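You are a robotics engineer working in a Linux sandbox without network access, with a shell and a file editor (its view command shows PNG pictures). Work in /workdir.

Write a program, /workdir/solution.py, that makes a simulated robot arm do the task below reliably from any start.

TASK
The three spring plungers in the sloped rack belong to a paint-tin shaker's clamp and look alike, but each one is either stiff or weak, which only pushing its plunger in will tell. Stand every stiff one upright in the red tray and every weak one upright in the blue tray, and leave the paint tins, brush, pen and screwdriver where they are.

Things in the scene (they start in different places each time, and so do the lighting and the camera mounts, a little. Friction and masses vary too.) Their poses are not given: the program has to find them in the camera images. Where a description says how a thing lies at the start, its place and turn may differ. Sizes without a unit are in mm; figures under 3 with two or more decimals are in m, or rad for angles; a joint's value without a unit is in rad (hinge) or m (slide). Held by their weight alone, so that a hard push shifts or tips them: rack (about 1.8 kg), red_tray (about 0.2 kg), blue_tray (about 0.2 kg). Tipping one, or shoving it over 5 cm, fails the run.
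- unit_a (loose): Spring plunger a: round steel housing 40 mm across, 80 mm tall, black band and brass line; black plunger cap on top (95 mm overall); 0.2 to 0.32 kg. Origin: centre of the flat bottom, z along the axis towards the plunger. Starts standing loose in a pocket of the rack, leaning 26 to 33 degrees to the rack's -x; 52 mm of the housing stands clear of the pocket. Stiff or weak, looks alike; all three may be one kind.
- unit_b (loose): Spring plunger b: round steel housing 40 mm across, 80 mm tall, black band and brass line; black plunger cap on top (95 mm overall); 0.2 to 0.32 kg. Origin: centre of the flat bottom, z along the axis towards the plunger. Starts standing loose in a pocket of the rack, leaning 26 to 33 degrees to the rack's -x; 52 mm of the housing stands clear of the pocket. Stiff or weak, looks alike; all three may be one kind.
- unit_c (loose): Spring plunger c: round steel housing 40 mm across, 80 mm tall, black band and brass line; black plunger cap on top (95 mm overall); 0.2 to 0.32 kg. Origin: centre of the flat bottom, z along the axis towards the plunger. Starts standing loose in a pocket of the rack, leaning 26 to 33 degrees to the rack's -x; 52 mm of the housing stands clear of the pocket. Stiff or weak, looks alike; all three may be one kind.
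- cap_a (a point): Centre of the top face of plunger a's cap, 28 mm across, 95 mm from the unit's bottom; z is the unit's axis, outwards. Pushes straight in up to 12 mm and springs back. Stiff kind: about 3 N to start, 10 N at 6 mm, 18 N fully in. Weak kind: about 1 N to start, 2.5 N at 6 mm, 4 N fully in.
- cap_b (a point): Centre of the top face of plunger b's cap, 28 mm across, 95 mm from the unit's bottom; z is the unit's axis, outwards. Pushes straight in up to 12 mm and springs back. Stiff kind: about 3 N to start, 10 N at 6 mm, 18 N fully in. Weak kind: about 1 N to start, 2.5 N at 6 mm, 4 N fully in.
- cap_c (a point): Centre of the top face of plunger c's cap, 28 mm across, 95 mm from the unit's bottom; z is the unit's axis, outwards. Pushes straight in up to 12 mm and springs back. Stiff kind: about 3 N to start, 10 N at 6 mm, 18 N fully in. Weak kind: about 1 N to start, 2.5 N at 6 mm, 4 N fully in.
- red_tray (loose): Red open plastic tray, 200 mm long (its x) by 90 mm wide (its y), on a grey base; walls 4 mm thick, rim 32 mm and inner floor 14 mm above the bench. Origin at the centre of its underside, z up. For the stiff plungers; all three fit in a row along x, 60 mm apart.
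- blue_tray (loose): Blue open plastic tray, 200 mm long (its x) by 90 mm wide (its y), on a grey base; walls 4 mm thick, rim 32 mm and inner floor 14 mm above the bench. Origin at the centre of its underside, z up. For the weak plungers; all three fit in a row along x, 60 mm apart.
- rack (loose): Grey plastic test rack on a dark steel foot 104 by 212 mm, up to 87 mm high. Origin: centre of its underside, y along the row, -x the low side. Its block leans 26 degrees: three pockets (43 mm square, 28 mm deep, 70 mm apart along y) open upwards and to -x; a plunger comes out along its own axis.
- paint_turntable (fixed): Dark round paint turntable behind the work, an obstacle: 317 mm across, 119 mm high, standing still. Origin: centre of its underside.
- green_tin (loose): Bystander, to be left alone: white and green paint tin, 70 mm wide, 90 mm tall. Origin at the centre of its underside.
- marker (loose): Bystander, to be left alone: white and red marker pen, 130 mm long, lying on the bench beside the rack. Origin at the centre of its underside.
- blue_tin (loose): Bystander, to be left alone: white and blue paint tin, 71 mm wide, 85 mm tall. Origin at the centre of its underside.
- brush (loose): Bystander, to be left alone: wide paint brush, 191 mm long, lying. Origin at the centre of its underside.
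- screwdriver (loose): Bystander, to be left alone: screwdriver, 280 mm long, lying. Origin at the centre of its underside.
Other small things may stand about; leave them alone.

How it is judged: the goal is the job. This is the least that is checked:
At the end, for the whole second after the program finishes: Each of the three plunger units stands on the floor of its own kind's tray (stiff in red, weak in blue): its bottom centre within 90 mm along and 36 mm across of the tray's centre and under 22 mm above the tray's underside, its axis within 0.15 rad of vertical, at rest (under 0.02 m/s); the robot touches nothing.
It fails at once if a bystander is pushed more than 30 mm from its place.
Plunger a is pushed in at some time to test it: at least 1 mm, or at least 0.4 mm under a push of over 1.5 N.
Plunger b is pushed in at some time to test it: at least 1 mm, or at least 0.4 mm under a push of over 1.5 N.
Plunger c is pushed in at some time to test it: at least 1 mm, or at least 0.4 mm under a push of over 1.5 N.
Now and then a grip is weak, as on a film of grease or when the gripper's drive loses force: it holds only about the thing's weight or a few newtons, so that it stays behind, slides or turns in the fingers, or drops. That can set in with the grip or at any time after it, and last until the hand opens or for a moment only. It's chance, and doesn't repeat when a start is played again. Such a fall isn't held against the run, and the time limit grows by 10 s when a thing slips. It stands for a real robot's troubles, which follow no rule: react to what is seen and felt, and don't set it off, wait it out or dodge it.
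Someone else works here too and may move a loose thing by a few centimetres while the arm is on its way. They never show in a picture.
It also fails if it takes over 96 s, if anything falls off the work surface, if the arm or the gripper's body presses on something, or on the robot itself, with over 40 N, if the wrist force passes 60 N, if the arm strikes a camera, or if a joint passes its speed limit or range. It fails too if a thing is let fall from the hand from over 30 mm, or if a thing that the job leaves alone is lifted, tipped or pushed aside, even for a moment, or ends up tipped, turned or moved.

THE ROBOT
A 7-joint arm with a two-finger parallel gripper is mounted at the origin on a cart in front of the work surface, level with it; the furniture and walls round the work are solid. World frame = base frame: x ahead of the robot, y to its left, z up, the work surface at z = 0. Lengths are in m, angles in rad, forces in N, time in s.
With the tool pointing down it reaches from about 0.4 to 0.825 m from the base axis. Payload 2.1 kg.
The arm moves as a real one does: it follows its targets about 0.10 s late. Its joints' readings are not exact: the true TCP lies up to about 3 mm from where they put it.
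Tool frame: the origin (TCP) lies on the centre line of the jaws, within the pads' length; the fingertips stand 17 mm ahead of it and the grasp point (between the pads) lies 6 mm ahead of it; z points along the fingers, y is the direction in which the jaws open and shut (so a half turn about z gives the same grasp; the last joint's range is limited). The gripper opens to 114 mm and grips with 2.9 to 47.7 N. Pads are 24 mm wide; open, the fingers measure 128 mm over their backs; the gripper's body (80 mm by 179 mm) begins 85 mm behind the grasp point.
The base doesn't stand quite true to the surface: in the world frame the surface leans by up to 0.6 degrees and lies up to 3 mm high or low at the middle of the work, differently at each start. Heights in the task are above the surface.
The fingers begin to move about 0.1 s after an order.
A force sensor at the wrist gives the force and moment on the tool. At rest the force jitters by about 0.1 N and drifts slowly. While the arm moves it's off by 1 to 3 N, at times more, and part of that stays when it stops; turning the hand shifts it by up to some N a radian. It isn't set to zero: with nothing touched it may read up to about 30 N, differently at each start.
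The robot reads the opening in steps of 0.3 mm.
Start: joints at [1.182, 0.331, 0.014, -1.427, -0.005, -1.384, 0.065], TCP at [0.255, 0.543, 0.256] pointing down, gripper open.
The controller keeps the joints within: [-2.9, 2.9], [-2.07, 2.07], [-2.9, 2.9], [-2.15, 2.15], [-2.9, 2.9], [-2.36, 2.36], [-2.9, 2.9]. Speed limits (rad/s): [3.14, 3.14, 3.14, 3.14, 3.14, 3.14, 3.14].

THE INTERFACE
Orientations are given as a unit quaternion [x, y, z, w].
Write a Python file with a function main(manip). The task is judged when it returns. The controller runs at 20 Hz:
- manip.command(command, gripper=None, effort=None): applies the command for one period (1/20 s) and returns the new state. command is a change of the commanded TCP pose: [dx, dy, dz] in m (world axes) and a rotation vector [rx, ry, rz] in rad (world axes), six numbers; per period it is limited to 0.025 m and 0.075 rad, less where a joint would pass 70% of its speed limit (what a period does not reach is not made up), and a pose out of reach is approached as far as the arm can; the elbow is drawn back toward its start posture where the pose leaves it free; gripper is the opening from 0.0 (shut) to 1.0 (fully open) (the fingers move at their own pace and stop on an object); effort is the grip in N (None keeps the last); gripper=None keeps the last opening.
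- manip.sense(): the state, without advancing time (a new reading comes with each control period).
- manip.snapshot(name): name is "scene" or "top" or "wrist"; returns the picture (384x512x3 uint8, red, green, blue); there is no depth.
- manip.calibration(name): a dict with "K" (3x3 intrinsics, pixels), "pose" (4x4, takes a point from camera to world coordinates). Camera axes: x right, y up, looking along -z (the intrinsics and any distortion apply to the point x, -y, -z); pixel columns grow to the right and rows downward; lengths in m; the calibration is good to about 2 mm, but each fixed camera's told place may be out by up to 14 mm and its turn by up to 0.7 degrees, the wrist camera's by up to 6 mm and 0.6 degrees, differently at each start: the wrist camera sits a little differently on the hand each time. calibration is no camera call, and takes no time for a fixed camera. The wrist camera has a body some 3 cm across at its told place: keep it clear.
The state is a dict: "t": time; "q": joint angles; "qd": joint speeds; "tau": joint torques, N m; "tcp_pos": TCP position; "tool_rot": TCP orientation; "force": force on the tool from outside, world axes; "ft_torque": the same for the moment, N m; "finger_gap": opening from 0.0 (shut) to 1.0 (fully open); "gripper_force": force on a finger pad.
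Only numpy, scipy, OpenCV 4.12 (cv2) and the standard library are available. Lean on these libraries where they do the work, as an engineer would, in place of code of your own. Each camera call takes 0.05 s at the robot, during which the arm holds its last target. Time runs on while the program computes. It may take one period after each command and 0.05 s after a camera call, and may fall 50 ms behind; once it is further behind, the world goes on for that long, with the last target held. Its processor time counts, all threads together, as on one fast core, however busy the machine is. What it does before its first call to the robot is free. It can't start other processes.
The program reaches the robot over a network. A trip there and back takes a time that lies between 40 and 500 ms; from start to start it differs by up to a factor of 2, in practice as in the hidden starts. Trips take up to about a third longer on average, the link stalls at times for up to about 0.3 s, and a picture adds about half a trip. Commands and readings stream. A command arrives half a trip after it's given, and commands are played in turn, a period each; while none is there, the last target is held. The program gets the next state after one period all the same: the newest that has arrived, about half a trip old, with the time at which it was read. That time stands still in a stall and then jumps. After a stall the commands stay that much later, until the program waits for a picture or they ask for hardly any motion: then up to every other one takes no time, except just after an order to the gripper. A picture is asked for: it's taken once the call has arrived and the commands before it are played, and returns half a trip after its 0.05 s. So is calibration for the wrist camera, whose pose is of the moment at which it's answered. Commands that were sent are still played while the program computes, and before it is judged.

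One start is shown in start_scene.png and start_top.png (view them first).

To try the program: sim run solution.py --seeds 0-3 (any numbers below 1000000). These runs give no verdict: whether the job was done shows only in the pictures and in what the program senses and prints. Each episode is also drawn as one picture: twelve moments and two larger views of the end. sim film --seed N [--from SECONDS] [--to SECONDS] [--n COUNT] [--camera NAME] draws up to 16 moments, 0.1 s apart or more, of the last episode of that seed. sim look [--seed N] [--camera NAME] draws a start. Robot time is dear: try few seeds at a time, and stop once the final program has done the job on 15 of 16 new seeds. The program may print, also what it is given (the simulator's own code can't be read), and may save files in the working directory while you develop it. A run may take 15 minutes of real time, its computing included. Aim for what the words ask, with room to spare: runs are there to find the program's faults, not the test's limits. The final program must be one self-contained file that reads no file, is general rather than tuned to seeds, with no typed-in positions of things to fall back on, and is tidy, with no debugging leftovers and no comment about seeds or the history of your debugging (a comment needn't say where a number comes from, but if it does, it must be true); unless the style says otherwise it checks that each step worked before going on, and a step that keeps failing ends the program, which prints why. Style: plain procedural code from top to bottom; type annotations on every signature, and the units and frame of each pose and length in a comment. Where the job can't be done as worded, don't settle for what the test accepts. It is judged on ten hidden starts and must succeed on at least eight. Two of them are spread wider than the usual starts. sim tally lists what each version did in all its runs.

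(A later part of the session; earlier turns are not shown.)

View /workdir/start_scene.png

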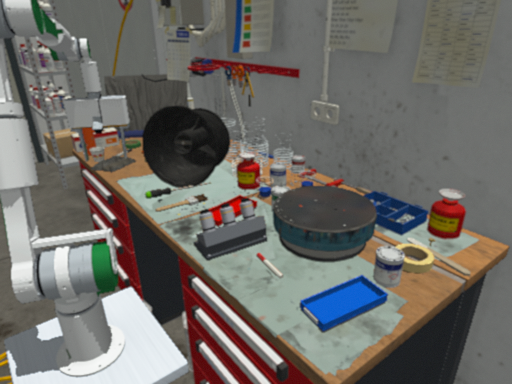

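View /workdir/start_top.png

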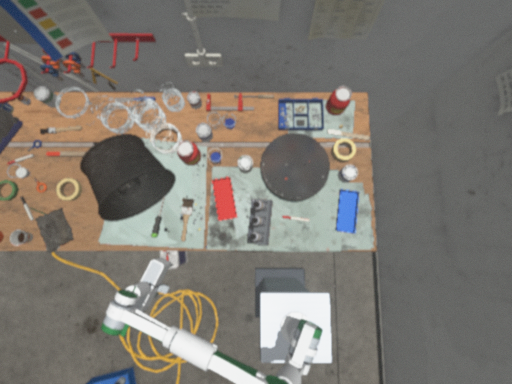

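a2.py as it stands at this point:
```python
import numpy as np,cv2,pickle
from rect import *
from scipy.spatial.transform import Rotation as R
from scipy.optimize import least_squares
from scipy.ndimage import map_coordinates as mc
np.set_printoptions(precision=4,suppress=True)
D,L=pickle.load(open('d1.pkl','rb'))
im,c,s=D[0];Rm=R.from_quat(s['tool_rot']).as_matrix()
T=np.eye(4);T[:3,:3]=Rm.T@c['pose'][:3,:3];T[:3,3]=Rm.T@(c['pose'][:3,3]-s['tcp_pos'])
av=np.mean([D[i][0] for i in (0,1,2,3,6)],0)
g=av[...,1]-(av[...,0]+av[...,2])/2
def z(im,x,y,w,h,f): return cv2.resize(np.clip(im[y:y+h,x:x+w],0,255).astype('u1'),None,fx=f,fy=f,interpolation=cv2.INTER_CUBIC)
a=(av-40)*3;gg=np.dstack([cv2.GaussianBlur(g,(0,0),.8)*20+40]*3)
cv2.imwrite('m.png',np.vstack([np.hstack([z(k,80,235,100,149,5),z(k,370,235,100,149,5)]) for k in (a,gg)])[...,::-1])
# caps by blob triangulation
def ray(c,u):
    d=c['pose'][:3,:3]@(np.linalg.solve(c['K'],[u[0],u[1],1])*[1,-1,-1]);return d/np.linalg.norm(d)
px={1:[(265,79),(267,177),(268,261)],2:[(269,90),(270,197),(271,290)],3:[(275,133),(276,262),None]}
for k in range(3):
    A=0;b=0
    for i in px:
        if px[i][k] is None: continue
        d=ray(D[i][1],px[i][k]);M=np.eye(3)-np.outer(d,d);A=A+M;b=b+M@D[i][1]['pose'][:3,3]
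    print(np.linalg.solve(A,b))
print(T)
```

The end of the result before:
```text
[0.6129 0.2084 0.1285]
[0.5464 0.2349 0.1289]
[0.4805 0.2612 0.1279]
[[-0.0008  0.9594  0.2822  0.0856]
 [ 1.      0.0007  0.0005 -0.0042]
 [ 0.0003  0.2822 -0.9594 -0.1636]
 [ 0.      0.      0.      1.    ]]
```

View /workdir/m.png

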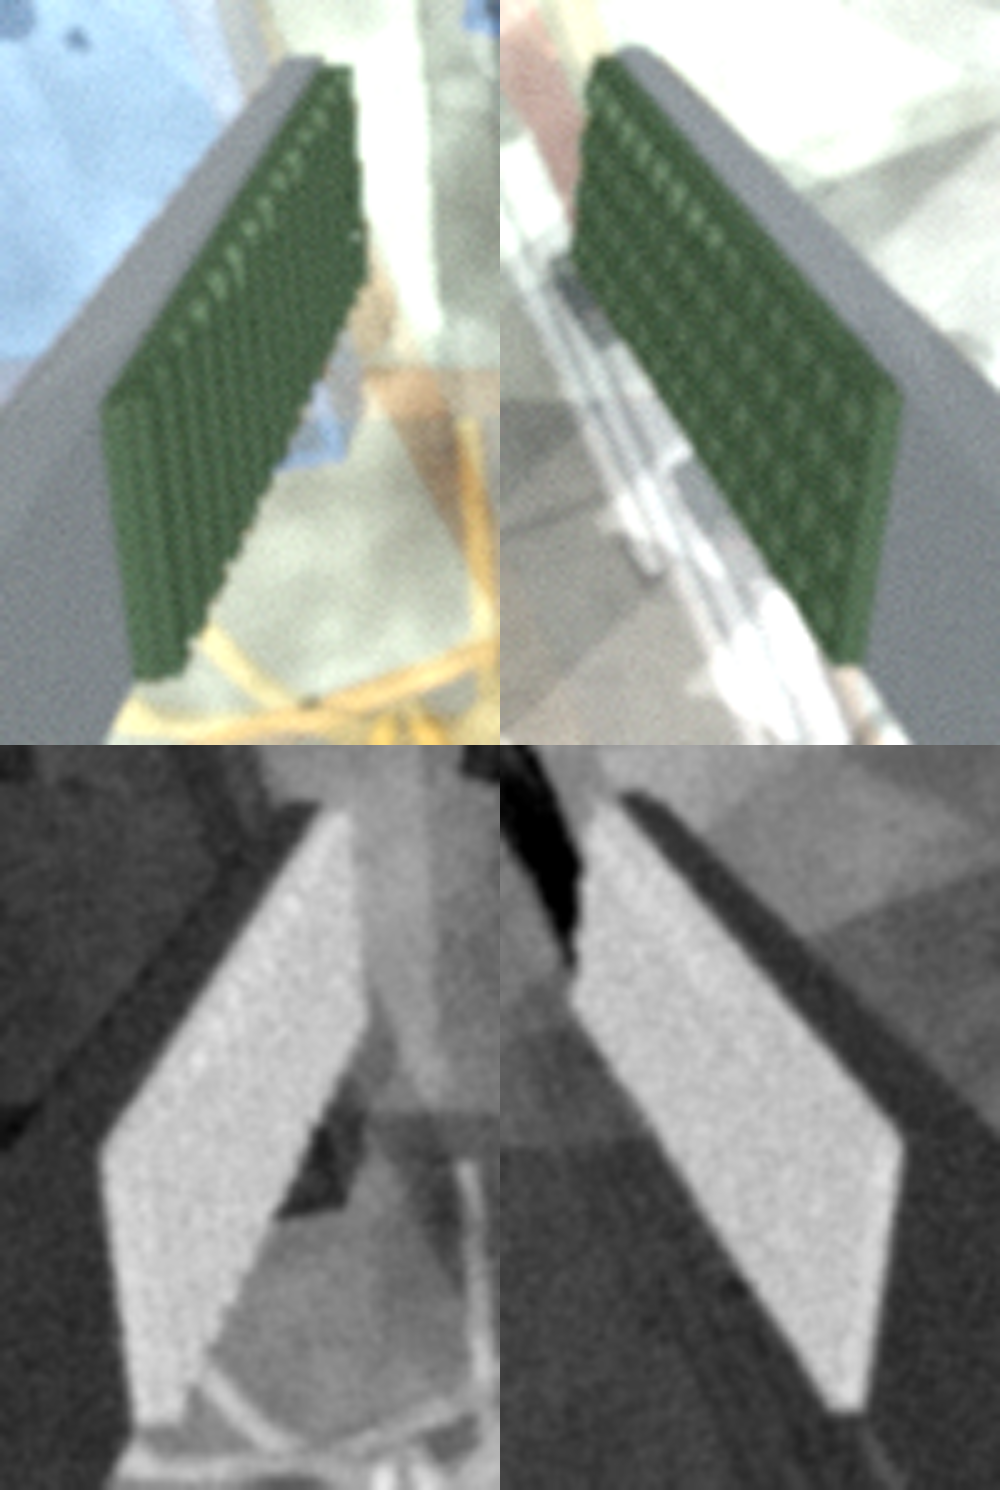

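```bash
cd /workdir; cat >> a2.py <<'E'
Lp=np.array([(354,66),(322,64),(366,275),(185,675),(135,680),(102,408)])/5-.4+[80,235]
Rp=(np.array([(588,66),(620,58),(572,258),(832,665),(864,665),(903,395)])-[500,0])/5-.4+[370,235]
def pts(p,sg):
    t,w1,w2,zr=p;y=.057
    return np.array([(w1,y,.017),(w1,y+t,.017),(-w1,y,.017),(-w2,y,zr),(-w2,y+t,zr),(w2,y+t,zr)])*[1,sg,1]
def cam(x):
    U=T.copy();U[:3,3]+=x[:3];U[:3,:3]=R.from_rotvec(x[3:6]).as_matrix()@T[:3,:3];return {'K':c['K'],'pose':U}
def f(x):
    k=cam(x);return np.r_[(proj(k,pts(x[6:],-1))-Lp).ravel(),(proj(k,pts(x[6:],1))-Rp).ravel(),x[3:6]/.005*.5]
r=least_squares(f,np.r_[np.zeros(6),.003,.012,.012,-.03]);print(r.x,r.fun)
# unit fit
def basis(a):
    u=np.cross(a,[1,0,0.]);u/=np.linalg.norm(u);return u,np.cross(a,u)
def cor(i):
    im,c,s=D[i];W=np.eye(4);W[:3,:3]=R.from_quat(s['tool_rot']).as_matrix();W[:3,3]=s['tcp_pos'];return {'K':c['K'],'pose':W@cam(r.x)['pose']}
th=np.linspace(0,2*np.pi,60,endpoint=False)
def ring(cap,a,d,rad):
    u,v=basis(a);n=np.cos(th)[:,None]*u+np.sin(th)[:,None]*v;return cap-a*d+n*rad,n
def ax(x): return np.r_[x,np.sqrt(1-x@x)]
caps=np.array([[0.6129,0.2084,0.1285],[0.5464,0.2349,0.1289],[0.4805,0.2612,0.1279]])
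X=np.r_[np.c_[caps,np.tile([.2,.47],(3,1))].ravel(),.014,.03,.058,.02,.02]
V=[1,2,3];C={i:cor(i) for i in V}
def rings(X,k):
    x=X[5*k:5*k+5];a=ax(x[3:]);return [ring(x[:3],a,d,rad) for d,rad in ((0,X[15]),(X[16],X[18]),(X[17],X[19]))]
for w in (10,7,4,3,2,2):
    obs=[]
    for i in V:
        f_=cv2.GaussianBlur(D[i][0].astype('f4'),(0,0),.8);gr=f_.mean(2);ye=(f_[...,0]-f_[...,2])/(gr+20)
        for k in range(3):
            if (i,k)==(3,2): continue
            for j,(P,n) in enumerate(rings(X,k)):
                u=proj(C[i],P);t=np.roll(u,1,0)-np.roll(u,-1,0);N=np.c_[t[:,1],-t[:,0]];N/=np.linalg.norm(N,axis=1)[:,None];N*=np.sign((N*(u-u.mean(0))).sum(1))[:,None]
                o=np.arange(-w,w+.01,.1);S=lambda F,e:mc(F,(u[:,None]+N[:,None]*(o+e)[None,:,None]).transpose(2,0,1)[::-1],order=3)
                v=C[i]['pose'][:3,3]-P;v/=np.linalg.norm(v,axis=1)[:,None]
                vis=(v*n).sum(1)>.12 if j else np.ones(60,bool)
                sc=[lambda:S(gr,.7)-S(gr,-.7),lambda:S(ye,0),lambda:S(gr,2)+S(gr,-2)-2*S(gr,0)][j]()
                obs.append((i,k,j,vis,u+N*o[sc.argmax(1)][:,None],N))
    def g(X): return np.concatenate([((proj(C[i],rings(X,k)[j][0])-q)*N).sum(1)[vis] for i,k,j,vis,q,N in obs]+[(X[18:]-.0203)*3e3])
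    rr=least_squares(g,X,loss='cauchy',f_scale=.7,x_scale=.01);X=rr.x;print(X[15:],np.median(abs(rr.fun)))
x=X[:15].reshape(3,5);print(x,np.linalg.norm(np.diff(x[:,:3],axis=0),axis=1),np.degrees(np.arcsin(np.linalg.norm(x[:,3:],axis=1))),np.degrees(np.arctan2(x[:,4],x[:,3])))
out=[]
for i in V:
    im=cv2.resize(D[i][0],None,fx=4,fy=4,interpolation=cv2.INTER_CUBIC)
    for k in range(3):
        for P,n in rings(X,k):
            for u in proj(C[i],P): cv2.circle(im,tuple(int(a) for a in u*4+2),1,(255,0,0),-1)
    out.append(im[160:1300,850:1350])
cv2.imwrite('m.png',np.hstack(out)[...,::-1])
E
python3 a2.py
```

View /workdir/m.png

```text
[0.6129 0.2084 0.1285]
[0.5464 0.2349 0.1289]
[0.4805 0.2612 0.1279]
[[-0.0008  0.9594  0.2822  0.0856]
 [ 1.      0.0007  0.0005 -0.0042]
 [ 0.0003  0.2822 -0.9594 -0.1636]
 [ 0.      0.      0.      1.    ]]
[ 0.0022 -0.0037  0.0051 -0.0084  0.0012  0.0023  0.0028  0.0109  0.011
 -0.0402] [-0.2899  0.2642  0.1708  0.7008  0.7266 -0.911  -1.3586  0.5381  0.6432
 -0.3958  0.2696 -0.0028  0.5121 -1.196   0.001   0.3678 -0.267   0.9113
 -1.2547 -0.1031  0.2527 -0.1685  0.7763  0.0279 -0.8374  0.1248  0.2288]
[0.0137 0.0188 0.0514 0.0201 0.0209] 0.44603670913599663
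[0.0141 0.0197 0.0539 0.0201 0.0204] 0.4073895272912166
[0.0141 0.0197 0.0539 0.0201 0.0204] 0.3995768668312839
[0.0141 0.0197 0.0539 0.0201 0.0204] 0.39626131874021836
[0.0141 0.0196 0.0538 0.0201 0.0204] 0.39649673271686564
[0.0141 0.0196 0.0539 0.0201 0.0204] 0.39848871337706
[[0.6159 0.209  0.1264 0.149  0.3917]
 [0.5512 0.2353 0.1279 0.1856 0.3958]
 [0.4864 0.2613 0.1283 0.1888 0.3931]] [0.0698 0.0699] [24.7794 25.9225 25.8578] [69.1721 64.8712 64.3462]
```

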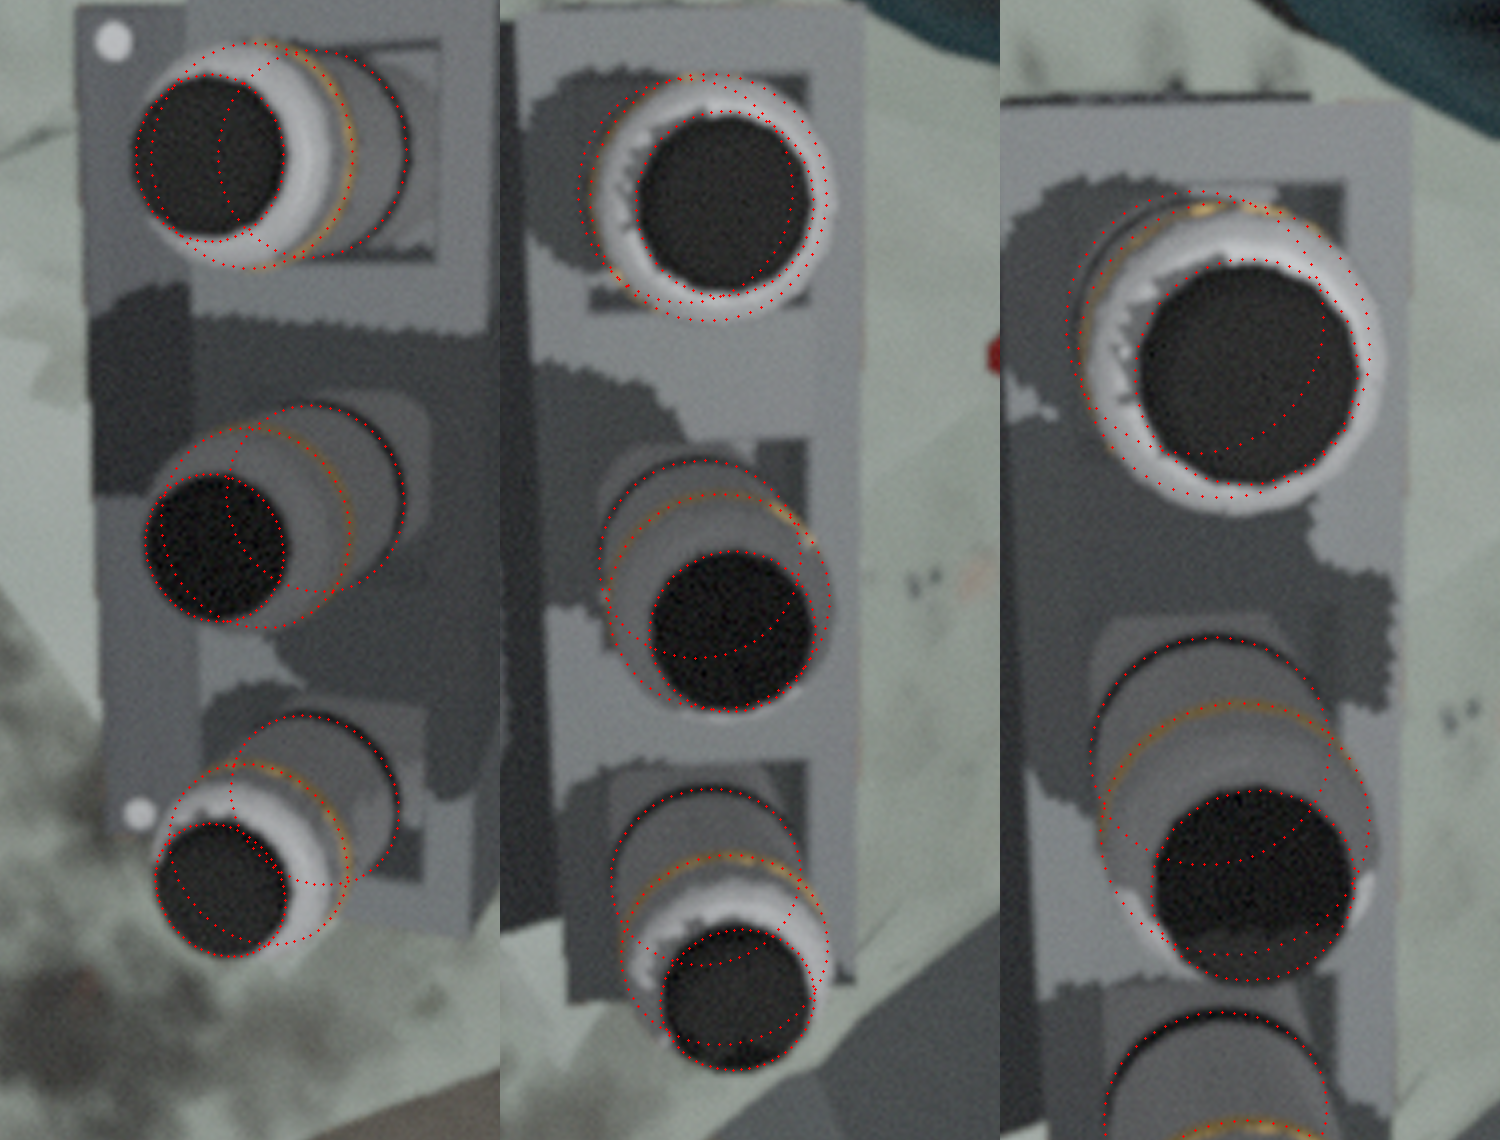

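```bash
cd /workdir; cat > solution.py <<'E'
"""Test three spring plungers by pushing them in, and stand each in the tray of its kind.

Lengths are in m, angles in rad, forces in N. Poses are in the world frame unless a comment
says tool frame (z along the fingers, y along the jaws, the wrist camera on the +x side).
"""
from dataclasses import dataclass
from typing import Any, Callable, Optional

import cv2
import numpy as np
from scipy.ndimage import map_coordinates
from scipy.optimize import least_squares, minimize
from scipy.spatial.transform import Rotation

cv2.setNumThreads(1)
Array = np.ndarray

PERIOD = 0.05  # s
UP = np.array([0.0, 0.0, 1.0])
AHEAD = np.array([1.0, 0.0, 0.0])

# Plunger unit; depths are in m along its axis, below the top of the cap.
UNIT_LENGTH = 0.095
UNIT_RADIUS = 0.020
CAP_RADIUS = 0.014
BRASS_DEPTH = 0.0196
BAND_DEPTH = 0.054
GRASP_DEPTH = 0.052  # where the fingertips go

# Rack and trays; m, heights above the bench.
RACK_PITCH = 0.070
RACK_LEAN = np.radians(28.0)
RACK_CAP_HEIGHT = 0.127
TRAY_SIZE = np.array([0.200, 0.090])
TRAY_FLOOR = 0.014
TRAY_WALL = 0.028  # height at which a tray's coloured outline is taken
TRAY_SLOTS = (-0.060, 0.060, 0.0)  # along the tray's x
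CARRY_HEIGHT = 0.160  # of the bottom of a carried unit

# Hand; m, tool frame.
STROKE = 0.114
FINGERTIP = 0.017
PAD_REAR = -0.040
PAD_HALF_WIDTH = 0.011
PAD_THICKNESS = 0.0028
APPROACH_GAP = 0.068
GRIP_FORCE = 42.0  # N

TRIES = 3


class StepFailed(Exception):
    """A step kept failing; the message says which and why."""


@dataclass
class Arm:
    manip: Any
    pos: Array  # commanded TCP position, m, world
    rot: Array  # commanded tool orientation, 3x3, tool to world
    lens: Array  # wrist camera intrinsics, pixels
    mount: Array  # wrist camera to tool frame, 4x4, m


@dataclass
class View:
    rgb: Array  # blurred picture, float
    lens: Array  # intrinsics, pixels
    pose: Array  # camera to world, 4x4, m
    clear: Array  # 1 where the robot's own fingers do not hide the scene
    tool: Array  # tool to world when the picture was taken, 4x4, m


@dataclass
class Unit:
    cap: Array  # centre of the cap's top face, m, world unless said otherwise
    axis: Array  # unit vector from the bottom to the cap, same frame


@dataclass
class Tray:
    colour: str
    centre: Array  # x, y in m, world
    yaw: float  # of its long side, rad, world
    filled: int = 0


# ---------------------------------------------------------------- geometry

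def normalised(v: Array) -> Array:
    return v / np.linalg.norm(v, axis=-1, keepdims=True)


def heading(yaw: float) -> Array:
    """Level unit vector at yaw (rad) from world x."""
    return np.array([np.cos(yaw), np.sin(yaw), 0.0])


def frame(z: Array, x: Array) -> Array:
    """Orientation (3x3) with the given z axis and its x axis as near to x as possible."""
    x = normalised(x - z * (x @ z))
    return np.column_stack([x, np.cross(z, x), z])


def tool_pose(state: dict) -> Array:
    """Measured tool to world transform, 4x4, m."""
    pose = np.eye(4)
    pose[:3, :3] = Rotation.from_quat(state["tool_rot"]).as_matrix()
    pose[:3, 3] = state["tcp_pos"]
    return pose


def transformed(pose: Array, unit: Unit) -> Unit:
    """The unit in the frame that pose (4x4, m) leads to."""
    return Unit(pose[:3, :3] @ unit.cap + pose[:3, 3], pose[:3, :3] @ unit.axis)


def tilt(unit: Unit) -> float:
    """Angle of the unit's axis from the vertical, rad."""
    return float(np.arccos(np.clip(unit.axis[2], -1.0, 1.0)))


def project(lens: Array, pose: Array, points: Array) -> Array:
    """Pixels (..., 2) of points (..., 3; m) given in the frame that the camera pose leads to."""
    seen = (points - pose[:3, 3]) @ (pose[:3, :3] * [1.0, -1.0, -1.0]) @ lens.T
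    return seen[..., :2] / np.maximum(seen[..., 2:], 1e-3)


def sample(picture: Array, pixels: Array) -> Array:
    """Values of a one-channel picture at pixels (..., 2); 0 outside it."""
    return map_coordinates(picture, [pixels[..., 1], pixels[..., 0]], order=1)


def spokes(axis: Array, count: int) -> Array:
    """Unit vectors (count, 3) evenly spread round axis."""
    basis = frame(axis, np.array([0.8, 0.1, 0.0]) if abs(axis[0]) < 0.8 else np.array([0.1, 0.8, 0.0]))
    angles = np.linspace(0.0, 2 * np.pi, count, endpoint=False)[:, None]
    return np.cos(angles) * basis[:, 0] + np.sin(angles) * basis[:, 1]


def plane_grid(centre: Array, half: tuple[float, float], step: float, height: float) -> Array:
    """Level grid (nx, ny, 3) of world points round centre (x, y); all in m."""
    xs, ys = (centre[i] + step * np.arange(-round(half[i] / step), round(half[i] / step) + 1) for i in (0, 1))
    x, y = np.meshgrid(xs, ys, indexing="ij")
    return np.dstack([x, y, np.full_like(x, height)])


def rectified(view: View, picture: Array, grid: Array) -> Array:
    """The view's picture resampled at a grid of world points (m)."""
    pixels = project(view.lens, view.pose, grid).astype(np.float32)
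    return cv2.remap(picture, pixels, None, cv2.INTER_LINEAR)


# ---------------------------------------------------------------- motion

def step_to(arm: Arm, pos: Array, rot: Array, gap: Optional[float] = None) -> dict:
    """Command a TCP pose (m, world) and a jaw gap (m) for one period."""
    change = np.r_[pos - arm.pos, Rotation.from_matrix(rot @ arm.rot.T).as_rotvec()]
    arm.pos, arm.rot = pos, rot
    return arm.manip.command(change, None if gap is None else gap / STROKE, GRIP_FORCE)


def hold(arm: Arm, seconds: float, gap: Optional[float] = None) -> list[dict]:
    return [step_to(arm, arm.pos, arm.rot, gap) for _ in range(round(seconds / PERIOD))]


def move(arm: Arm, waypoints: list[tuple[Array, Array]], speed: float = 0.35, gap: Optional[float] = None,
         stop: Optional[Callable[[dict], bool]] = None) -> bool:
    """Pass through TCP poses (m, world) at speed (m/s), rounding the corners.

    Returns False if stop(state) cut the move short.
    """
    start = arm.rot
    path = [np.r_[arm.pos, 0.0, 0.0, 0.0]]
    for pos, rot in waypoints:
        goal = np.r_[pos, Rotation.from_matrix(rot @ start.T).as_rotvec()]
        span = goal - path[-1]
        seconds = max(np.linalg.norm(span[:3]) / speed, np.linalg.norm(span[3:]) / 1.1)
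        path.extend(np.linspace(path[-1], goal, int(seconds / PERIOD) + 2)[1:])
    window = np.hanning(9 if speed > 0.15 else 5)[1:-1]
    padded = np.pad(np.array(path), ((len(window) - 2, len(window) - 1), (0, 0)), mode="edge")
    smooth = np.apply_along_axis(np.convolve, 0, padded, window / window.sum(), "valid")
    for point in smooth:
        state = step_to(arm, point[:3], Rotation.from_rotvec(point[3:]).as_matrix() @ start, gap)
        if stop is not None and stop(state):
            return False
    return True


def resting_force(arm: Arm, seconds: float = 0.35) -> Array:
    """Hold still, then return the wrist force (N, world) over the last three periods."""
    return np.mean([state["force"] for state in hold(arm, seconds)[-3:]], axis=0)


def advance(arm: Arm, goal: Array, speed: float, limit: float, zero: Array) -> bool:
    """Move straight to goal (m, world); stop and return False on meeting over limit (N)."""
    direction = normalised(goal - arm.pos)
    return move(arm, [(goal, arm.rot)], speed, stop=lambda state: (zero - state["force"]) @ direction > limit)


def wait_for_jaws(arm: Arm, gap: float) -> float:
    """Order a gap (m) and return the gap (m) at which the fingers come to rest."""
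    gaps = []
    for _ in range(40):
        gaps.append(step_to(arm, arm.pos, arm.rot, gap)["finger_gap"] * STROKE)
        stalled = len(gaps) > 8 and np.ptp(gaps[-4:]) < 0.0005
        if abs(gaps[-1] - gap) < 0.002 or stalled:
            break
    return gaps[-1]


# ---------------------------------------------------------------- cameras

def blurred(picture: Array) -> Array:
    return cv2.GaussianBlur(picture.astype(np.float32), (0, 0), 0.8)


def fixed_view(arm: Arm, name: str) -> View:
    told = arm.manip.calibration(name)
    picture = arm.manip.snapshot(name).astype(np.float32)
    return View(picture, told["K"], told["pose"], np.ones(picture.shape[:2], np.float32), np.eye(4))


def blank_out(view: View, points: Array) -> None:
    """Mark what lies behind the hull of points (m, world) as hidden."""
    pixels = project(view.lens, view.pose, points).astype(np.int32)
    cv2.fillConvexPoly(view.clear, cv2.convexHull(pixels), 0.0)


def wrist_view(arm: Arm, settle: float = 0.15) -> View:
    hold(arm, settle)
    picture = arm.manip.snapshot("wrist")
    state = arm.manip.sense()
    tool = tool_pose(state)
    view = View(blurred(picture), arm.lens, tool @ arm.mount, np.ones(picture.shape[:2], np.float32), tool)
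    inner = state["finger_gap"] * STROKE / 2 - 0.001
    for side in (-1, 1):
        finger = [(x, side * (inner + y), z)  # m, tool frame
                  for z, half, thick in ((FINGERTIP + 0.001, 0.013, 0.010), (-0.075, 0.016, 0.026))
                  for x in (-half, half) for y in (0.0, thick)]
        blank_out(view, np.array(finger) @ tool[:3, :3].T + tool[:3, 3])
    return view


def calibrate_mount(arm: Arm, views: list[View]) -> None:
    """Shift the wrist camera's mount until the open, green pads lie where the views show them."""
    rgb = np.mean([view.rgb for view in views], axis=0)
    green = (rgb[..., 1] - (rgb[..., 0] + rgb[..., 2]) / 2) / (rgb.mean(axis=2) + 10.0)
    green = cv2.GaussianBlur(np.clip(green, -0.02, 0.12), (0, 0), 1.0)
    w, face, back = PAD_HALF_WIDTH, STROKE / 2, STROKE / 2 + PAD_THICKNESS
    edges = np.array([[(w, face, FINGERTIP), (-w, face, FINGERTIP)], [(-w, face, FINGERTIP), (-w, face, PAD_REAR)],
                      [(-w, back, PAD_REAR), (w, back, PAD_REAR)], [(w, back, PAD_REAR), (w, back, FINGERTIP)]])
    points, inward = [], []
    for side in (-1, 1):
        corners = edges * [1, side, 1]  # m, tool frame
        pixels = project(arm.lens, arm.mount, corners)
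        for ends, (a, b) in zip(corners, pixels):
            normal = normalised(np.array([a[1] - b[1], b[0] - a[0]]))
            points.extend(np.linspace(ends[0], ends[1], 14)[1:-1])
            inward.extend([normal * np.sign(normal @ (pixels.mean(axis=(0, 1)) - a))] * 12)
    points, inward = np.array(points), np.array(inward)

    def misfit(shift: Array, reach: float) -> Array:
        pixels = project(arm.lens, arm.mount, points - shift[..., None, :])
        return (sample(green, pixels - reach * inward) - sample(green, pixels + reach * inward)).mean(axis=-1)

    shifts = np.mgrid[-4:5, -4:5, -4:5].reshape(3, -1).T * 0.002  # m, tool frame
    coarse = shifts[misfit(shifts, 3.0).argmin()]
    best = minimize(misfit, coarse, args=(1.5,), method="Nelder-Mead",
                    options={"initial_simplex": coarse + 0.001 * np.eye(4, 3), "xatol": 5e-5})
    print(f"wrist camera shift {np.round(best.x * 1000, 1)} mm, contrast {-best.fun:.3f}")
    if -best.fun < 0.015:
        raise StepFailed("the finger pads do not show in the wrist picture")
    arm.mount[:3, 3] += best.x
    for view in views:
        view.pose = view.tool @ arm.mount


# ---------------------------------------------------------------- finding things

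def colour_mask(view: View, colour: str) -> Array:
    hue, saturation, value = cv2.split(cv2.cvtColor(view.rgb, cv2.COLOR_RGB2HSV))
    off = np.abs((hue - {"red": 0.0, "blue": 217.0}[colour] + 180.0) % 360.0 - 180.0)  # degrees
    return ((off < 16.0) & (saturation > 0.45) & (value > 25.0)).astype(np.float32)


def fit_tray(view: View, colour: str, grid: Array, yaws: Array) -> tuple[Array, float, float]:
    """Best tray outline on a grid of world points: centre (m), yaw (rad), share of it seen in colour."""
    step = grid[1, 0, 0] - grid[0, 0, 0]
    coloured = rectified(view, colour_mask(view, colour) * view.clear, grid)
    evidence = 1.4 * coloured - 0.4 * rectified(view, view.clear, grid)
    reach = int(0.115 / step)
    offsets = step * np.mgrid[-reach:reach + 1, -reach:reach + 1].transpose(1, 2, 0)
    best = (-np.inf,)
    for yaw in yaws:
        local = np.abs(offsets @ frame(UP, heading(yaw))[:2, :2])
        inside = np.clip((TRAY_SIZE / 2 - local) / step + 0.5, 0.0, 1.0).prod(axis=2)
        kernel = (inside / inside.sum()).astype(np.float32)
        score = cv2.filter2D(evidence, -1, kernel, borderType=cv2.BORDER_CONSTANT)
        if score.max() > best[0]:
            best = (score.max(), grid[score > score.max() - 0.004].mean(axis=0)[:2], yaw)
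    return best[1], float(best[2]), float(best[0])


def work_area(step: float, height: float) -> Array:
    """Level grid of world points (m) over what the arm can reach in front of it."""
    return plane_grid(np.array([0.58, 0.0]), (0.28, 0.70), step, height)


def find_tray(top: View, colour: str) -> Tray:
    centre, yaw, share = fit_tray(top, colour, work_area(0.006, TRAY_WALL), np.radians(np.arange(-90, 90, 6)))
    print(f"{colour} tray at {np.round(centre, 3)}, yaw {yaw:.2f}, share {share:.2f}")
    if share < 0.5:
        raise StepFailed(f"the {colour} tray does not show in the top picture")
    return Tray(colour, centre, yaw)


def refit_tray(view: View, tray: Tray) -> bool:
    """Update the tray's pose from a wrist view; False if too little of it shows."""
    grid = plane_grid(tray.centre, (0.17, 0.17), 0.003, TRAY_WALL)
    centre, yaw, _ = fit_tray(view, tray.colour, grid, tray.yaw + np.radians(np.arange(-24, 25, 6)))
    centre, yaw, share = fit_tray(view, tray.colour, grid, yaw + np.radians(np.arange(-4.5, 5, 1.5)))
    print(f"  tray moved {np.round((centre - tray.centre) * 1000)} {yaw - tray.yaw:.2f} share {share:.2f}")
    if share < 0.3:
        return False
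    tray.centre, tray.yaw = centre, yaw
    return True


def cap_contrast(view: View, caps: Array, axis: Array) -> Array:
    """How much each of the points caps (..., 3; m, world) looks like a dark cap ringed by steel."""
    brightness = np.log(view.rgb.mean(axis=2) + 8.0)
    rim = spokes(axis, 10)
    inner, outer = (sample(brightness, project(view.lens, view.pose, caps[..., None, :] + radius * rim))
                    for radius in (CAP_RADIUS - 0.005, CAP_RADIUS + 0.0035))
    return np.where(inner > 0, np.clip(outer - inner, -0.5, 0.7), 0.0).mean(axis=-1)


def find_row(view: View, grid: Array) -> tuple[Array, Array, float]:
    """Three caps in a row on a level grid: the middle one (m, world), the row's direction, a score."""
    step = grid[1, 0, 0] - grid[0, 0, 0]
    contrast = cap_contrast(view, grid, UP).astype(np.float32)
    best = (None, None, -np.inf)
    for yaw in np.radians(np.arange(-90, 90, 3)):
        dx, dy, _ = heading(yaw) * RACK_PITCH / step
        ends = [cv2.warpAffine(contrast, np.array([[1, 0, s * dy], [0, 1, s * dx]]), contrast.shape[::-1])
                for s in (-1, 1)]
        score = np.minimum(contrast, np.minimum(*ends))
        if score.max() > best[2]:
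            best = (grid.reshape(-1, 3)[score.argmax()], heading(yaw), float(score.max()))
    return best


def fit_unit(view: View, guess: Unit, height_error: float = 0.004) -> tuple[Unit, float]:
    """Fit the cap's rim, the brass line and the black band to a wrist view, starting from guess.

    height_error (m) is how well the cap's height is known. Returns the unit and the share (0 to 1)
    of those lines that was found where the fit puts them.
    """
    grey = view.rgb.mean(axis=2) + 8.0
    bright, yellow = np.log(grey), (view.rgb[..., 0] - view.rgb[..., 2]) / grey
    count = 36
    kind = np.repeat([0, 1, 2], count)
    depth = np.array([0.0, BRASS_DEPTH, BAND_DEPTH])[kind, None]
    radius = np.array([CAP_RADIUS, UNIT_RADIUS, UNIT_RADIUS])[kind, None]
    round_guess = np.tile(spokes(guess.axis, count), (3, 1))
    across = round_guess[[0, count // 4]]

    def outline(x: Array) -> tuple[Unit, Array, Array]:
        unit = Unit(guess.cap + x[:3], normalised(guess.axis + x[3:] @ across))
        outward = normalised(round_guess - np.outer(round_guess @ unit.axis, unit.axis))
        return unit, unit.cap - depth * unit.axis + radius * outward, outward

    def residuals(x: Array, found: Array, normals: Array, used: Array) -> Array:
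        off = ((project(view.lens, view.pose, outline(x)[1]) - found) * normals).sum(axis=1)[used]
        return np.r_[off / np.sqrt(1.0 + np.abs(off)), x[2] / height_error, x[3:] / 0.1]

    x = np.zeros(5)
    for reach in (9.0, 5.0, 3.0, 2.0):  # pixels
        unit, points, outward = outline(x)
        pixels = project(view.lens, view.pose, points)
        along = project(view.lens, view.pose, points + 0.001 * np.cross(unit.axis, outward)) - pixels
        normals = normalised(along[:, ::-1] * [1, -1] + 1e-9)
        away = project(view.lens, view.pose, points + 0.001 * outward) - pixels
        normals *= np.where((normals * away).sum(axis=1) < 0, -1.0, 1.0)[:, None]
        sight = normalised(view.pose[:3, 3] - points)
        facing = np.where(kind == 0, sight @ unit.axis > 0.25, (sight * outward).sum(axis=1) > 0.1)
        visible = facing & (sample(view.clear, pixels) > 0.99)
        offsets = np.arange(-reach - 2.5, reach + 2.6, 0.25)
        rays = pixels[:, None] + offsets[:, None] * normals[:, None]
        b, y = sample(bright, rays), sample(yellow, rays)
        responses = np.stack([(b[:, 14:-6] - b[:, 6:-14]) / 0.15,
                              (y[:, 10:-10] - np.maximum(y[:, 20:], y[:, :-20])) / 0.08,
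                              (np.minimum(b[:, 20:], b[:, :-20]) - b[:, 10:-10]) / 0.10])
        response = responses[kind, np.arange(len(kind))]
        shift = offsets[10:-10][response.argmax(axis=1)]
        used = visible & (response.max(axis=1) > 1.0)
        if used.sum() < 10:
            return guess, 0.0
        x = least_squares(residuals, x, args=(pixels + shift[:, None] * normals, normals, used),
                          x_scale=[1, 1, 1, 30, 30], max_nfev=5).x
    agree = used & (np.abs(shift) < 1.3)
    shares = [agree[group].sum() / max(visible[group].sum(), 8) for group in (kind == 0, kind > 0)]
    return outline(x)[0], float(np.sqrt(shares[0] * shares[1]))


def find_units(view: View, guess: Unit, reach: float) -> list[Unit]:
    """Units that stand like guess, with their caps within reach (m) of its cap; the nearest first."""
    grid = plane_grid(guess.cap, (reach, reach), 0.003, guess.cap[2])
    contrast = cap_contrast(view, grid, guess.axis).astype(np.float32)
    peaks = (contrast >= cv2.dilate(contrast, np.ones((9, 9)))) & (contrast > 0.25)
    units = []
    for cap in grid[peaks][np.argsort(-contrast[peaks])][:5]:
        if all(np.linalg.norm(cap - other.cap) > UNIT_RADIUS for other in units):
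            unit, share = fit_unit(view, Unit(cap, guess.axis))
            print(f"    unit {np.round(unit.cap, 4)} {np.round(unit.axis, 3)} {share:.2f}")
            if share > 0.45:
                units.append(unit)
    return sorted(units, key=lambda unit: np.linalg.norm(unit.cap - guess.cap))


def survey_rack(arm: Arm, top: View) -> list[Unit]:
    """Find the rack from above, calibrate the wrist camera on the way; the units, nearest the base first."""
    middle, row, score = find_row(top, work_area(0.004, RACK_CAP_HEIGHT))
    print(f"rack {np.round(middle, 3)} {np.round(row, 2)} {score:.2f}")
    first = wrist_view(arm, 0.0)
    move(arm, [(middle + 0.14 * UP - 0.02 * row, frame(-UP, row))])
    view = wrist_view(arm)
    calibrate_mount(arm, [first, view])
    middle, row, score = find_row(view, plane_grid(middle, (0.15, 0.15), 0.003, RACK_CAP_HEIGHT))
    print(f"rack {np.round(middle, 3)} {np.round(row, 2)} {score:.2f}")
    leanings = []
    for side in (-1, 1):
        axis = np.cos(RACK_LEAN) * UP + side * np.sin(RACK_LEAN) * np.cross(UP, row)
        leanings.append([fit_unit(view, Unit(middle + i * RACK_PITCH * row, axis)) for i in (-1, 0, 1)])
        print([round(share, 2) for _, share in leanings[-1]])
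    fits = max(leanings, key=lambda fits: sum(share for _, share in fits))
    if np.mean([share for _, share in fits]) < 0.4:
        raise StepFailed("the three plungers do not show in the wrist picture")
    return [unit for unit, _ in fits]


# ---------------------------------------------------------------- testing and handling

def along_axis(unit: Unit, depth: float, rot: Array) -> tuple[Array, Array]:
    """TCP pose (m, world) with the fingertips depth (m) below the unit's cap, on its axis."""
    return unit.cap - depth * unit.axis - FINGERTIP * rot[:, 2], rot


def facing(unit: Unit) -> Array:
    """Tool orientation (world) down the axis of a leaning unit, the jaws opening the way it leans."""
    level = np.cross(unit.axis, UP)
    return frame(-unit.axis, level * np.sign(level[:2] @ unit.cap[:2]))


def push_cap(arm: Arm, unit: Unit) -> Optional[bool]:
    """Push the plunger in with the shut fingertips. True: stiff, False: weak, None: unclear."""
    rot = facing(unit)
    move(arm, [along_axis(unit, -0.020, rot)], 0.2, gap=0.0)
    move(arm, [along_axis(unit, -0.006, rot)], 0.06)
    wait_for_jaws(arm, 0.0)
    zero = resting_force(arm, 0.3)
    for depth in (0.004, 0.008):
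        advance(arm, along_axis(unit, depth, rot)[0], 0.02, 9.0, zero)
        force = (resting_force(arm, 0.45) - zero) @ unit.axis
        reached = (unit.cap - arm.manip.sense()["tcp_pos"]) @ unit.axis + FINGERTIP
        print(f"  depth {reached * 1000:.1f} mm force {force:.2f} N")
        if force > 9:
            break
    move(arm, [along_axis(unit, -0.012, rot)], 0.08)
    return force > 5.5


def held_unit(arm: Arm, expected: Unit) -> tuple[View, Optional[Unit]]:
    """Look at the hand; the unit in it (tool frame), sought round expected (tool frame)."""
    view = wrist_view(arm)
    unit, share = fit_unit(view, transformed(view.tool, expected), 0.02)
    held = transformed(np.linalg.inv(view.tool), unit)
    print(f"  held {np.round(held.cap * 1000, 1)} {np.round(held.axis, 3)} {share:.2f} gap {arm.manip.sense()['finger_gap'] * STROKE:.4f}")
    return view, held if share > 0.45 else None


def upright_pose(held: Unit, tray: Tray, along: float, height: float) -> tuple[Array, Array]:
    """TCP pose (m, world) that stands the held unit (tool frame) upright over the tray.

    Its bottom is along (m) from the tray's centre and height (m) above the bench.
    """
    rot = frame(UP, heading(tray.yaw)) @ frame(held.axis, AHEAD).T
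    cap = np.r_[tray.centre, height + UNIT_LENGTH] + along * heading(tray.yaw)
    return cap - rot @ held.cap, rot


def body_points(unit: Unit) -> Array:
    """Points (m) on the rims of both ends of the unit, a little oversize."""
    rim = (UNIT_RADIUS + 0.002) * spokes(unit.axis, 12)
    return np.vstack([unit.cap + rim, unit.cap - UNIT_LENGTH * unit.axis + rim])


def main(manip: Any) -> None:
    state = manip.sense()
    tool = tool_pose(state)
    told = manip.calibration("wrist")
    arm = Arm(manip, tool[:3, 3], tool[:3, :3], told["K"], np.linalg.inv(tool) @ told["pose"])
    top = fixed_view(arm, "top")
    trays = {True: find_tray(top, "red"), False: find_tray(top, "blue")}
    units = survey_rack(arm, top)
    for unit in units:
        print("T", manip.sense()["t"])
        pose = along_axis(unit, -0.05, facing(unit))
        move(arm, [(np.r_[pose[0][:2], max(arm.pos[2], pose[0][2])], pose[1]), pose], gap=APPROACH_GAP)
        unit = find_units(wrist_view(arm), unit, 0.06)[0]
        stiff = push_cap(arm, unit)
        wait_for_jaws(arm, APPROACH_GAP)
        unit = find_units(wrist_view(arm, 0.0), unit, 0.03)[0]
        rot = facing(unit)
        zero = resting_force(arm, 0.15)
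        move(arm, [along_axis(unit, -0.005, rot), along_axis(unit, GRASP_DEPTH, rot)], 0.1)
        hold(arm, 0.1)
        gap = wait_for_jaws(arm, 0.0)
        print("  gap", gap, manip.sense()["force"] - zero, manip.sense()["gripper_force"])
        held = transformed(np.linalg.inv(tool_pose(manip.sense())), unit)
        move(arm, [(arm.pos + 0.045 * unit.axis, rot)], 0.1)
        view, held = held_unit(arm, held)
        tray = trays[bool(stiff)]
        over = upright_pose(held, tray, -0.02, CARRY_HEIGHT)
        move(arm, [(np.r_[arm.pos[:2], over[0][2]], rot), over])
        view, held = held_unit(arm, held)
        blank_out(view, body_points(transformed(view.tool, held)))
        refit_tray(view, tray)
        slot = TRAY_SLOTS[tray.filled]
        move(arm, [upright_pose(held, tray, slot, 0.125), upright_pose(held, tray, slot, 0.04)], 0.25)
        view, held = held_unit(arm, held)
        zero = resting_force(arm, 0.15)
        move(arm, [upright_pose(held, tray, slot, TRAY_FLOOR + 0.007)], 0.08)
        free = advance(arm, upright_pose(held, tray, slot, TRAY_FLOOR - 0.01)[0], 0.012, 3.0, zero)
        print("  touch", free, transformed(tool_pose(manip.sense()), held).cap[2] - UNIT_LENGTH, manip.sense()["force"] - zero)
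        unit = transformed(tool_pose(manip.sense()), held)
        wait_for_jaws(arm, APPROACH_GAP)
        move(arm, [(np.r_[arm.pos[:2], 0.19], arm.rot)], 0.25)
        find_units(wrist_view(arm), unit, 0.03)
        tray.filled += 1
E
cat > wrap.txt <<'E'

_main=main
def main(manip):
    import pickle,time,traceback,os
    LOG=[];PICS=[]
    class W:
        def command(s,c,g=None,e=None):
            r=manip.command(c,g,e);LOG.append((np.array(c),g,r));return r
        def sense(s): return manip.sense()
        def calibration(s,n):
            c=manip.calibration(n);PICS.append(('cal',n,c,manip.sense()));return c
        def snapshot(s,n):
            im=manip.snapshot(n);PICS.append(('pic',n,im,manip.sense()));return im
    try: _main(W())
    except Exception: print(traceback.format_exc()[-900:])
    fn='rec/%d.pkl'%(len(os.listdir('rec')));print('REC',fn,manip.sense()['t'])
    pickle.dump((LOG,PICS),open(fn,'wb'))
E
mkdir -p rec; cat > go.sh <<'E'
cat solution.py wrap.txt > dev.py; sim run dev.py --seeds $1
E
cat > t1.py <<'E'
import pickle,time,numpy as np,cv2,glob
from solution import *
d=pickle.load(open('d0.pkl','rb'));c=d['top'][1]
for im in [d['top'][0]]+[cv2.imread(f)[...,::-1] for f in ['start_top.png']+['pics/look_%d.png'%i for i in range(1,7)]]:
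    top=View(im.astype('f4'),c['K'],c['pose'],np.ones(im.shape[:2],'f4'),np.eye(4))
    t=time.time();find_tray(top,'red');find_tray(top,'blue');print(find_row(top,work_area(.004,.127)),time.time()-t)
D,L=pickle.load(open('d1.pkl','rb'))
class M:
    def snapshot(s,n): return D[s.i][0]
    def sense(s): return D[s.i][2]
m=M();m.i=0;tool=tool_pose(D[0][2]);arm=Arm(m,None,None,D[0][1]['K'],np.linalg.inv(tool)@D[0][1]['pose'])
def V(i): m.i=i;return wrist_view(arm,0)
a,b=V(0),V(1);t=time.time();calibrate_mount(arm,[a,b]);print(time.time()-t)
mid,row,sc=find_row(b,plane_grid([.56,.235],(.15,.15),.003,.127));print(mid,row,sc,time.time()-t)
for s in (-1,1):
    ax=np.cos(RACK_LEAN) * UP + s * np.sin(RACK_LEAN) * np.cross(UP, row)
    for i in (-1,0,1): print(fit_unit(b,Unit(mid+i*.07*row,ax)))
print(time.time()-t)
for i in (2,3,4,5): t=time.time();find_units(V(i),Unit(mid,ax),.09);print(time.time()-t)
print(refit_tray(V(6),Tray('blue',np.array([.53,.44]),-.2)))
E
python3 t1.py
```

```text
red tray at [ 0.562 -0.258], yaw 0.21, share 0.94
blue tray at [0.538 0.444], yaw -0.21, share 0.90
(array([0.56 , 0.236, 0.127]), array([ 0.91354546, -0.40673664,  0.        ]), 0.5179517865180969) 0.3913841247558594
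red tray at [0.586 0.348], yaw 0.21, share 0.87
blue tray at [ 0.526 -0.234], yaw -0.10, share 0.87
(array([0.48 , 0.208, 0.127]), array([ 0.9945219 , -0.10452846,  0.        ]), 0.3214946687221527) 0.2983133792877197
red tray at [ 0.562 -0.234], yaw 0.10, share 0.93
blue tray at [0.526 0.48 ], yaw -0.10, share 0.88
(array([0.588, 0.312, 0.127]), array([0.96592583, 0.25881905, 0.        ]), 0.42828500270843506) 0.38628530502319336
red tray at [ 0.514 -0.168], yaw 0.21, share 0.87
blue tray at [0.487 0.456], yaw 0.00, share 0.81
(array([0.488, 0.268, 0.127]), array([0.96592583, 0.25881905, 0.        ]), 0.4415533244609833) 0.4673323631286621
red tray at [0.544 0.384], yaw -0.10, share 0.90
blue tray at [ 0.538 -0.132], yaw -0.21, share 0.85
(array([0.592, 0.224, 0.127]), array([0.93358043, 0.35836795, 0.        ]), 0.4384300410747528) 0.4373655319213867
red tray at [0.484 0.486], yaw -0.10, share 0.91
blue tray at [ 0.577 -0.192], yaw 0.00, share 0.87
(array([0.468, 0.32 , 0.127]), array([0.98768834, 0.15643447, 0.        ]), 0.48005667328834534) 0.39179444313049316
red tray at [ 0.496 -0.15 ], yaw 0.00, share 0.85
blue tray at [0.616 0.348], yaw 0.00, share 0.87
(array([0.488, 0.2  , 0.127]), array([0.99862953, 0.05233596, 0.        ]), 0.4397052228450775) 0.45795774459838867
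red tray at [ 0.508 -0.138], yaw -0.10, share 0.85
blue tray at [0.553 0.45 ], yaw 0.10, share 0.86
(array([0.604, 0.3  , 0.127]), array([0.9945219 , 0.10452846, 0.        ]), 0.37164637446403503) 0.4020357131958008
wrist camera shift [ 2.2 -2.5  5.4] mm, contrast 0.059
0.031017780303955078
[0.551 0.235 0.127] [ 0.93358043 -0.35836795  0.        ] 0.6950675249099731 0.07189011573791504
(Unit(cap=array([0.48477281, 0.26171754, 0.12471015]), axis=array([ 0.05214438, -0.40773893,  0.91160843])), 0.0)
(Unit(cap=array([0.55007254, 0.23568144, 0.12388396]), axis=array([-0.04081618, -0.38084501,  0.92373758])), 0.0)
(Unit(cap=array([0.61613992, 0.20985484, 0.12387934]), axis=array([-0.12728956, -0.32890602,  0.93574473])), 0.0)
(Unit(cap=array([0.48633118, 0.26185129, 0.12801343]), axis=array([0.17536178, 0.3757993 , 0.90995776])), 0.9636241116594315)
(Unit(cap=array([0.55088751, 0.23598636, 0.12666504]), axis=array([0.1591215 , 0.38299999, 0.9099403 ])), 0.944911182523068)
(Unit(cap=array([0.61631672, 0.21029872, 0.12549907]), axis=array([0.15728645, 0.39631502, 0.90454153])), 1.0)
0.24405550956726074
    unit [0.4856 0.2617 0.1267] [0.183 0.393 0.901] 0.97
    unit [0.549  0.2344 0.1232] [0.164 0.396 0.903] 0.99
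0.07575273513793945
    unit [0.6135 0.207  0.1216] [0.158 0.494 0.855] 0.00
    unit [0.6135 0.2069 0.1215] [0.159 0.494 0.855] 0.00
    unit [0.6135 0.207  0.1216] [0.158 0.501 0.851] 0.00
    unit [0.5515 0.2359 0.1286] [0.181 0.393 0.902] 0.96
    unit [0.4849 0.2607 0.1264] [0.2   0.384 0.901] 0.77
0.16500210762023926
    unit [0.6137 0.2072 0.122 ] [0.177 0.488 0.855] 0.00
    unit [0.5513 0.2358 0.1284] [0.179 0.392 0.902] 0.93
    unit [0.6396 0.1557 0.1227] [0.238 0.174 0.955] 0.00
    unit [0.4829 0.2601 0.1245] [0.196 0.386 0.901] 0.88
0.1347675323486328
    unit [0.6136 0.207  0.1216] [0.172 0.495 0.852] 0.00
    unit [0.6136 0.2071 0.1217] [0.174 0.496 0.851] 0.00
    unit [0.5696 0.2798 0.1285] [0.243 0.515 0.822] 0.00
    unit [0.635 0.157 0.127] [0.168 0.438 0.883] 0.00
    unit [0.6272 0.2607 0.1377] [0.345 0.573 0.743] 0.14
0.15494942665100098
  tray moved [0. 9.] -0.03 share 0.99
True
```

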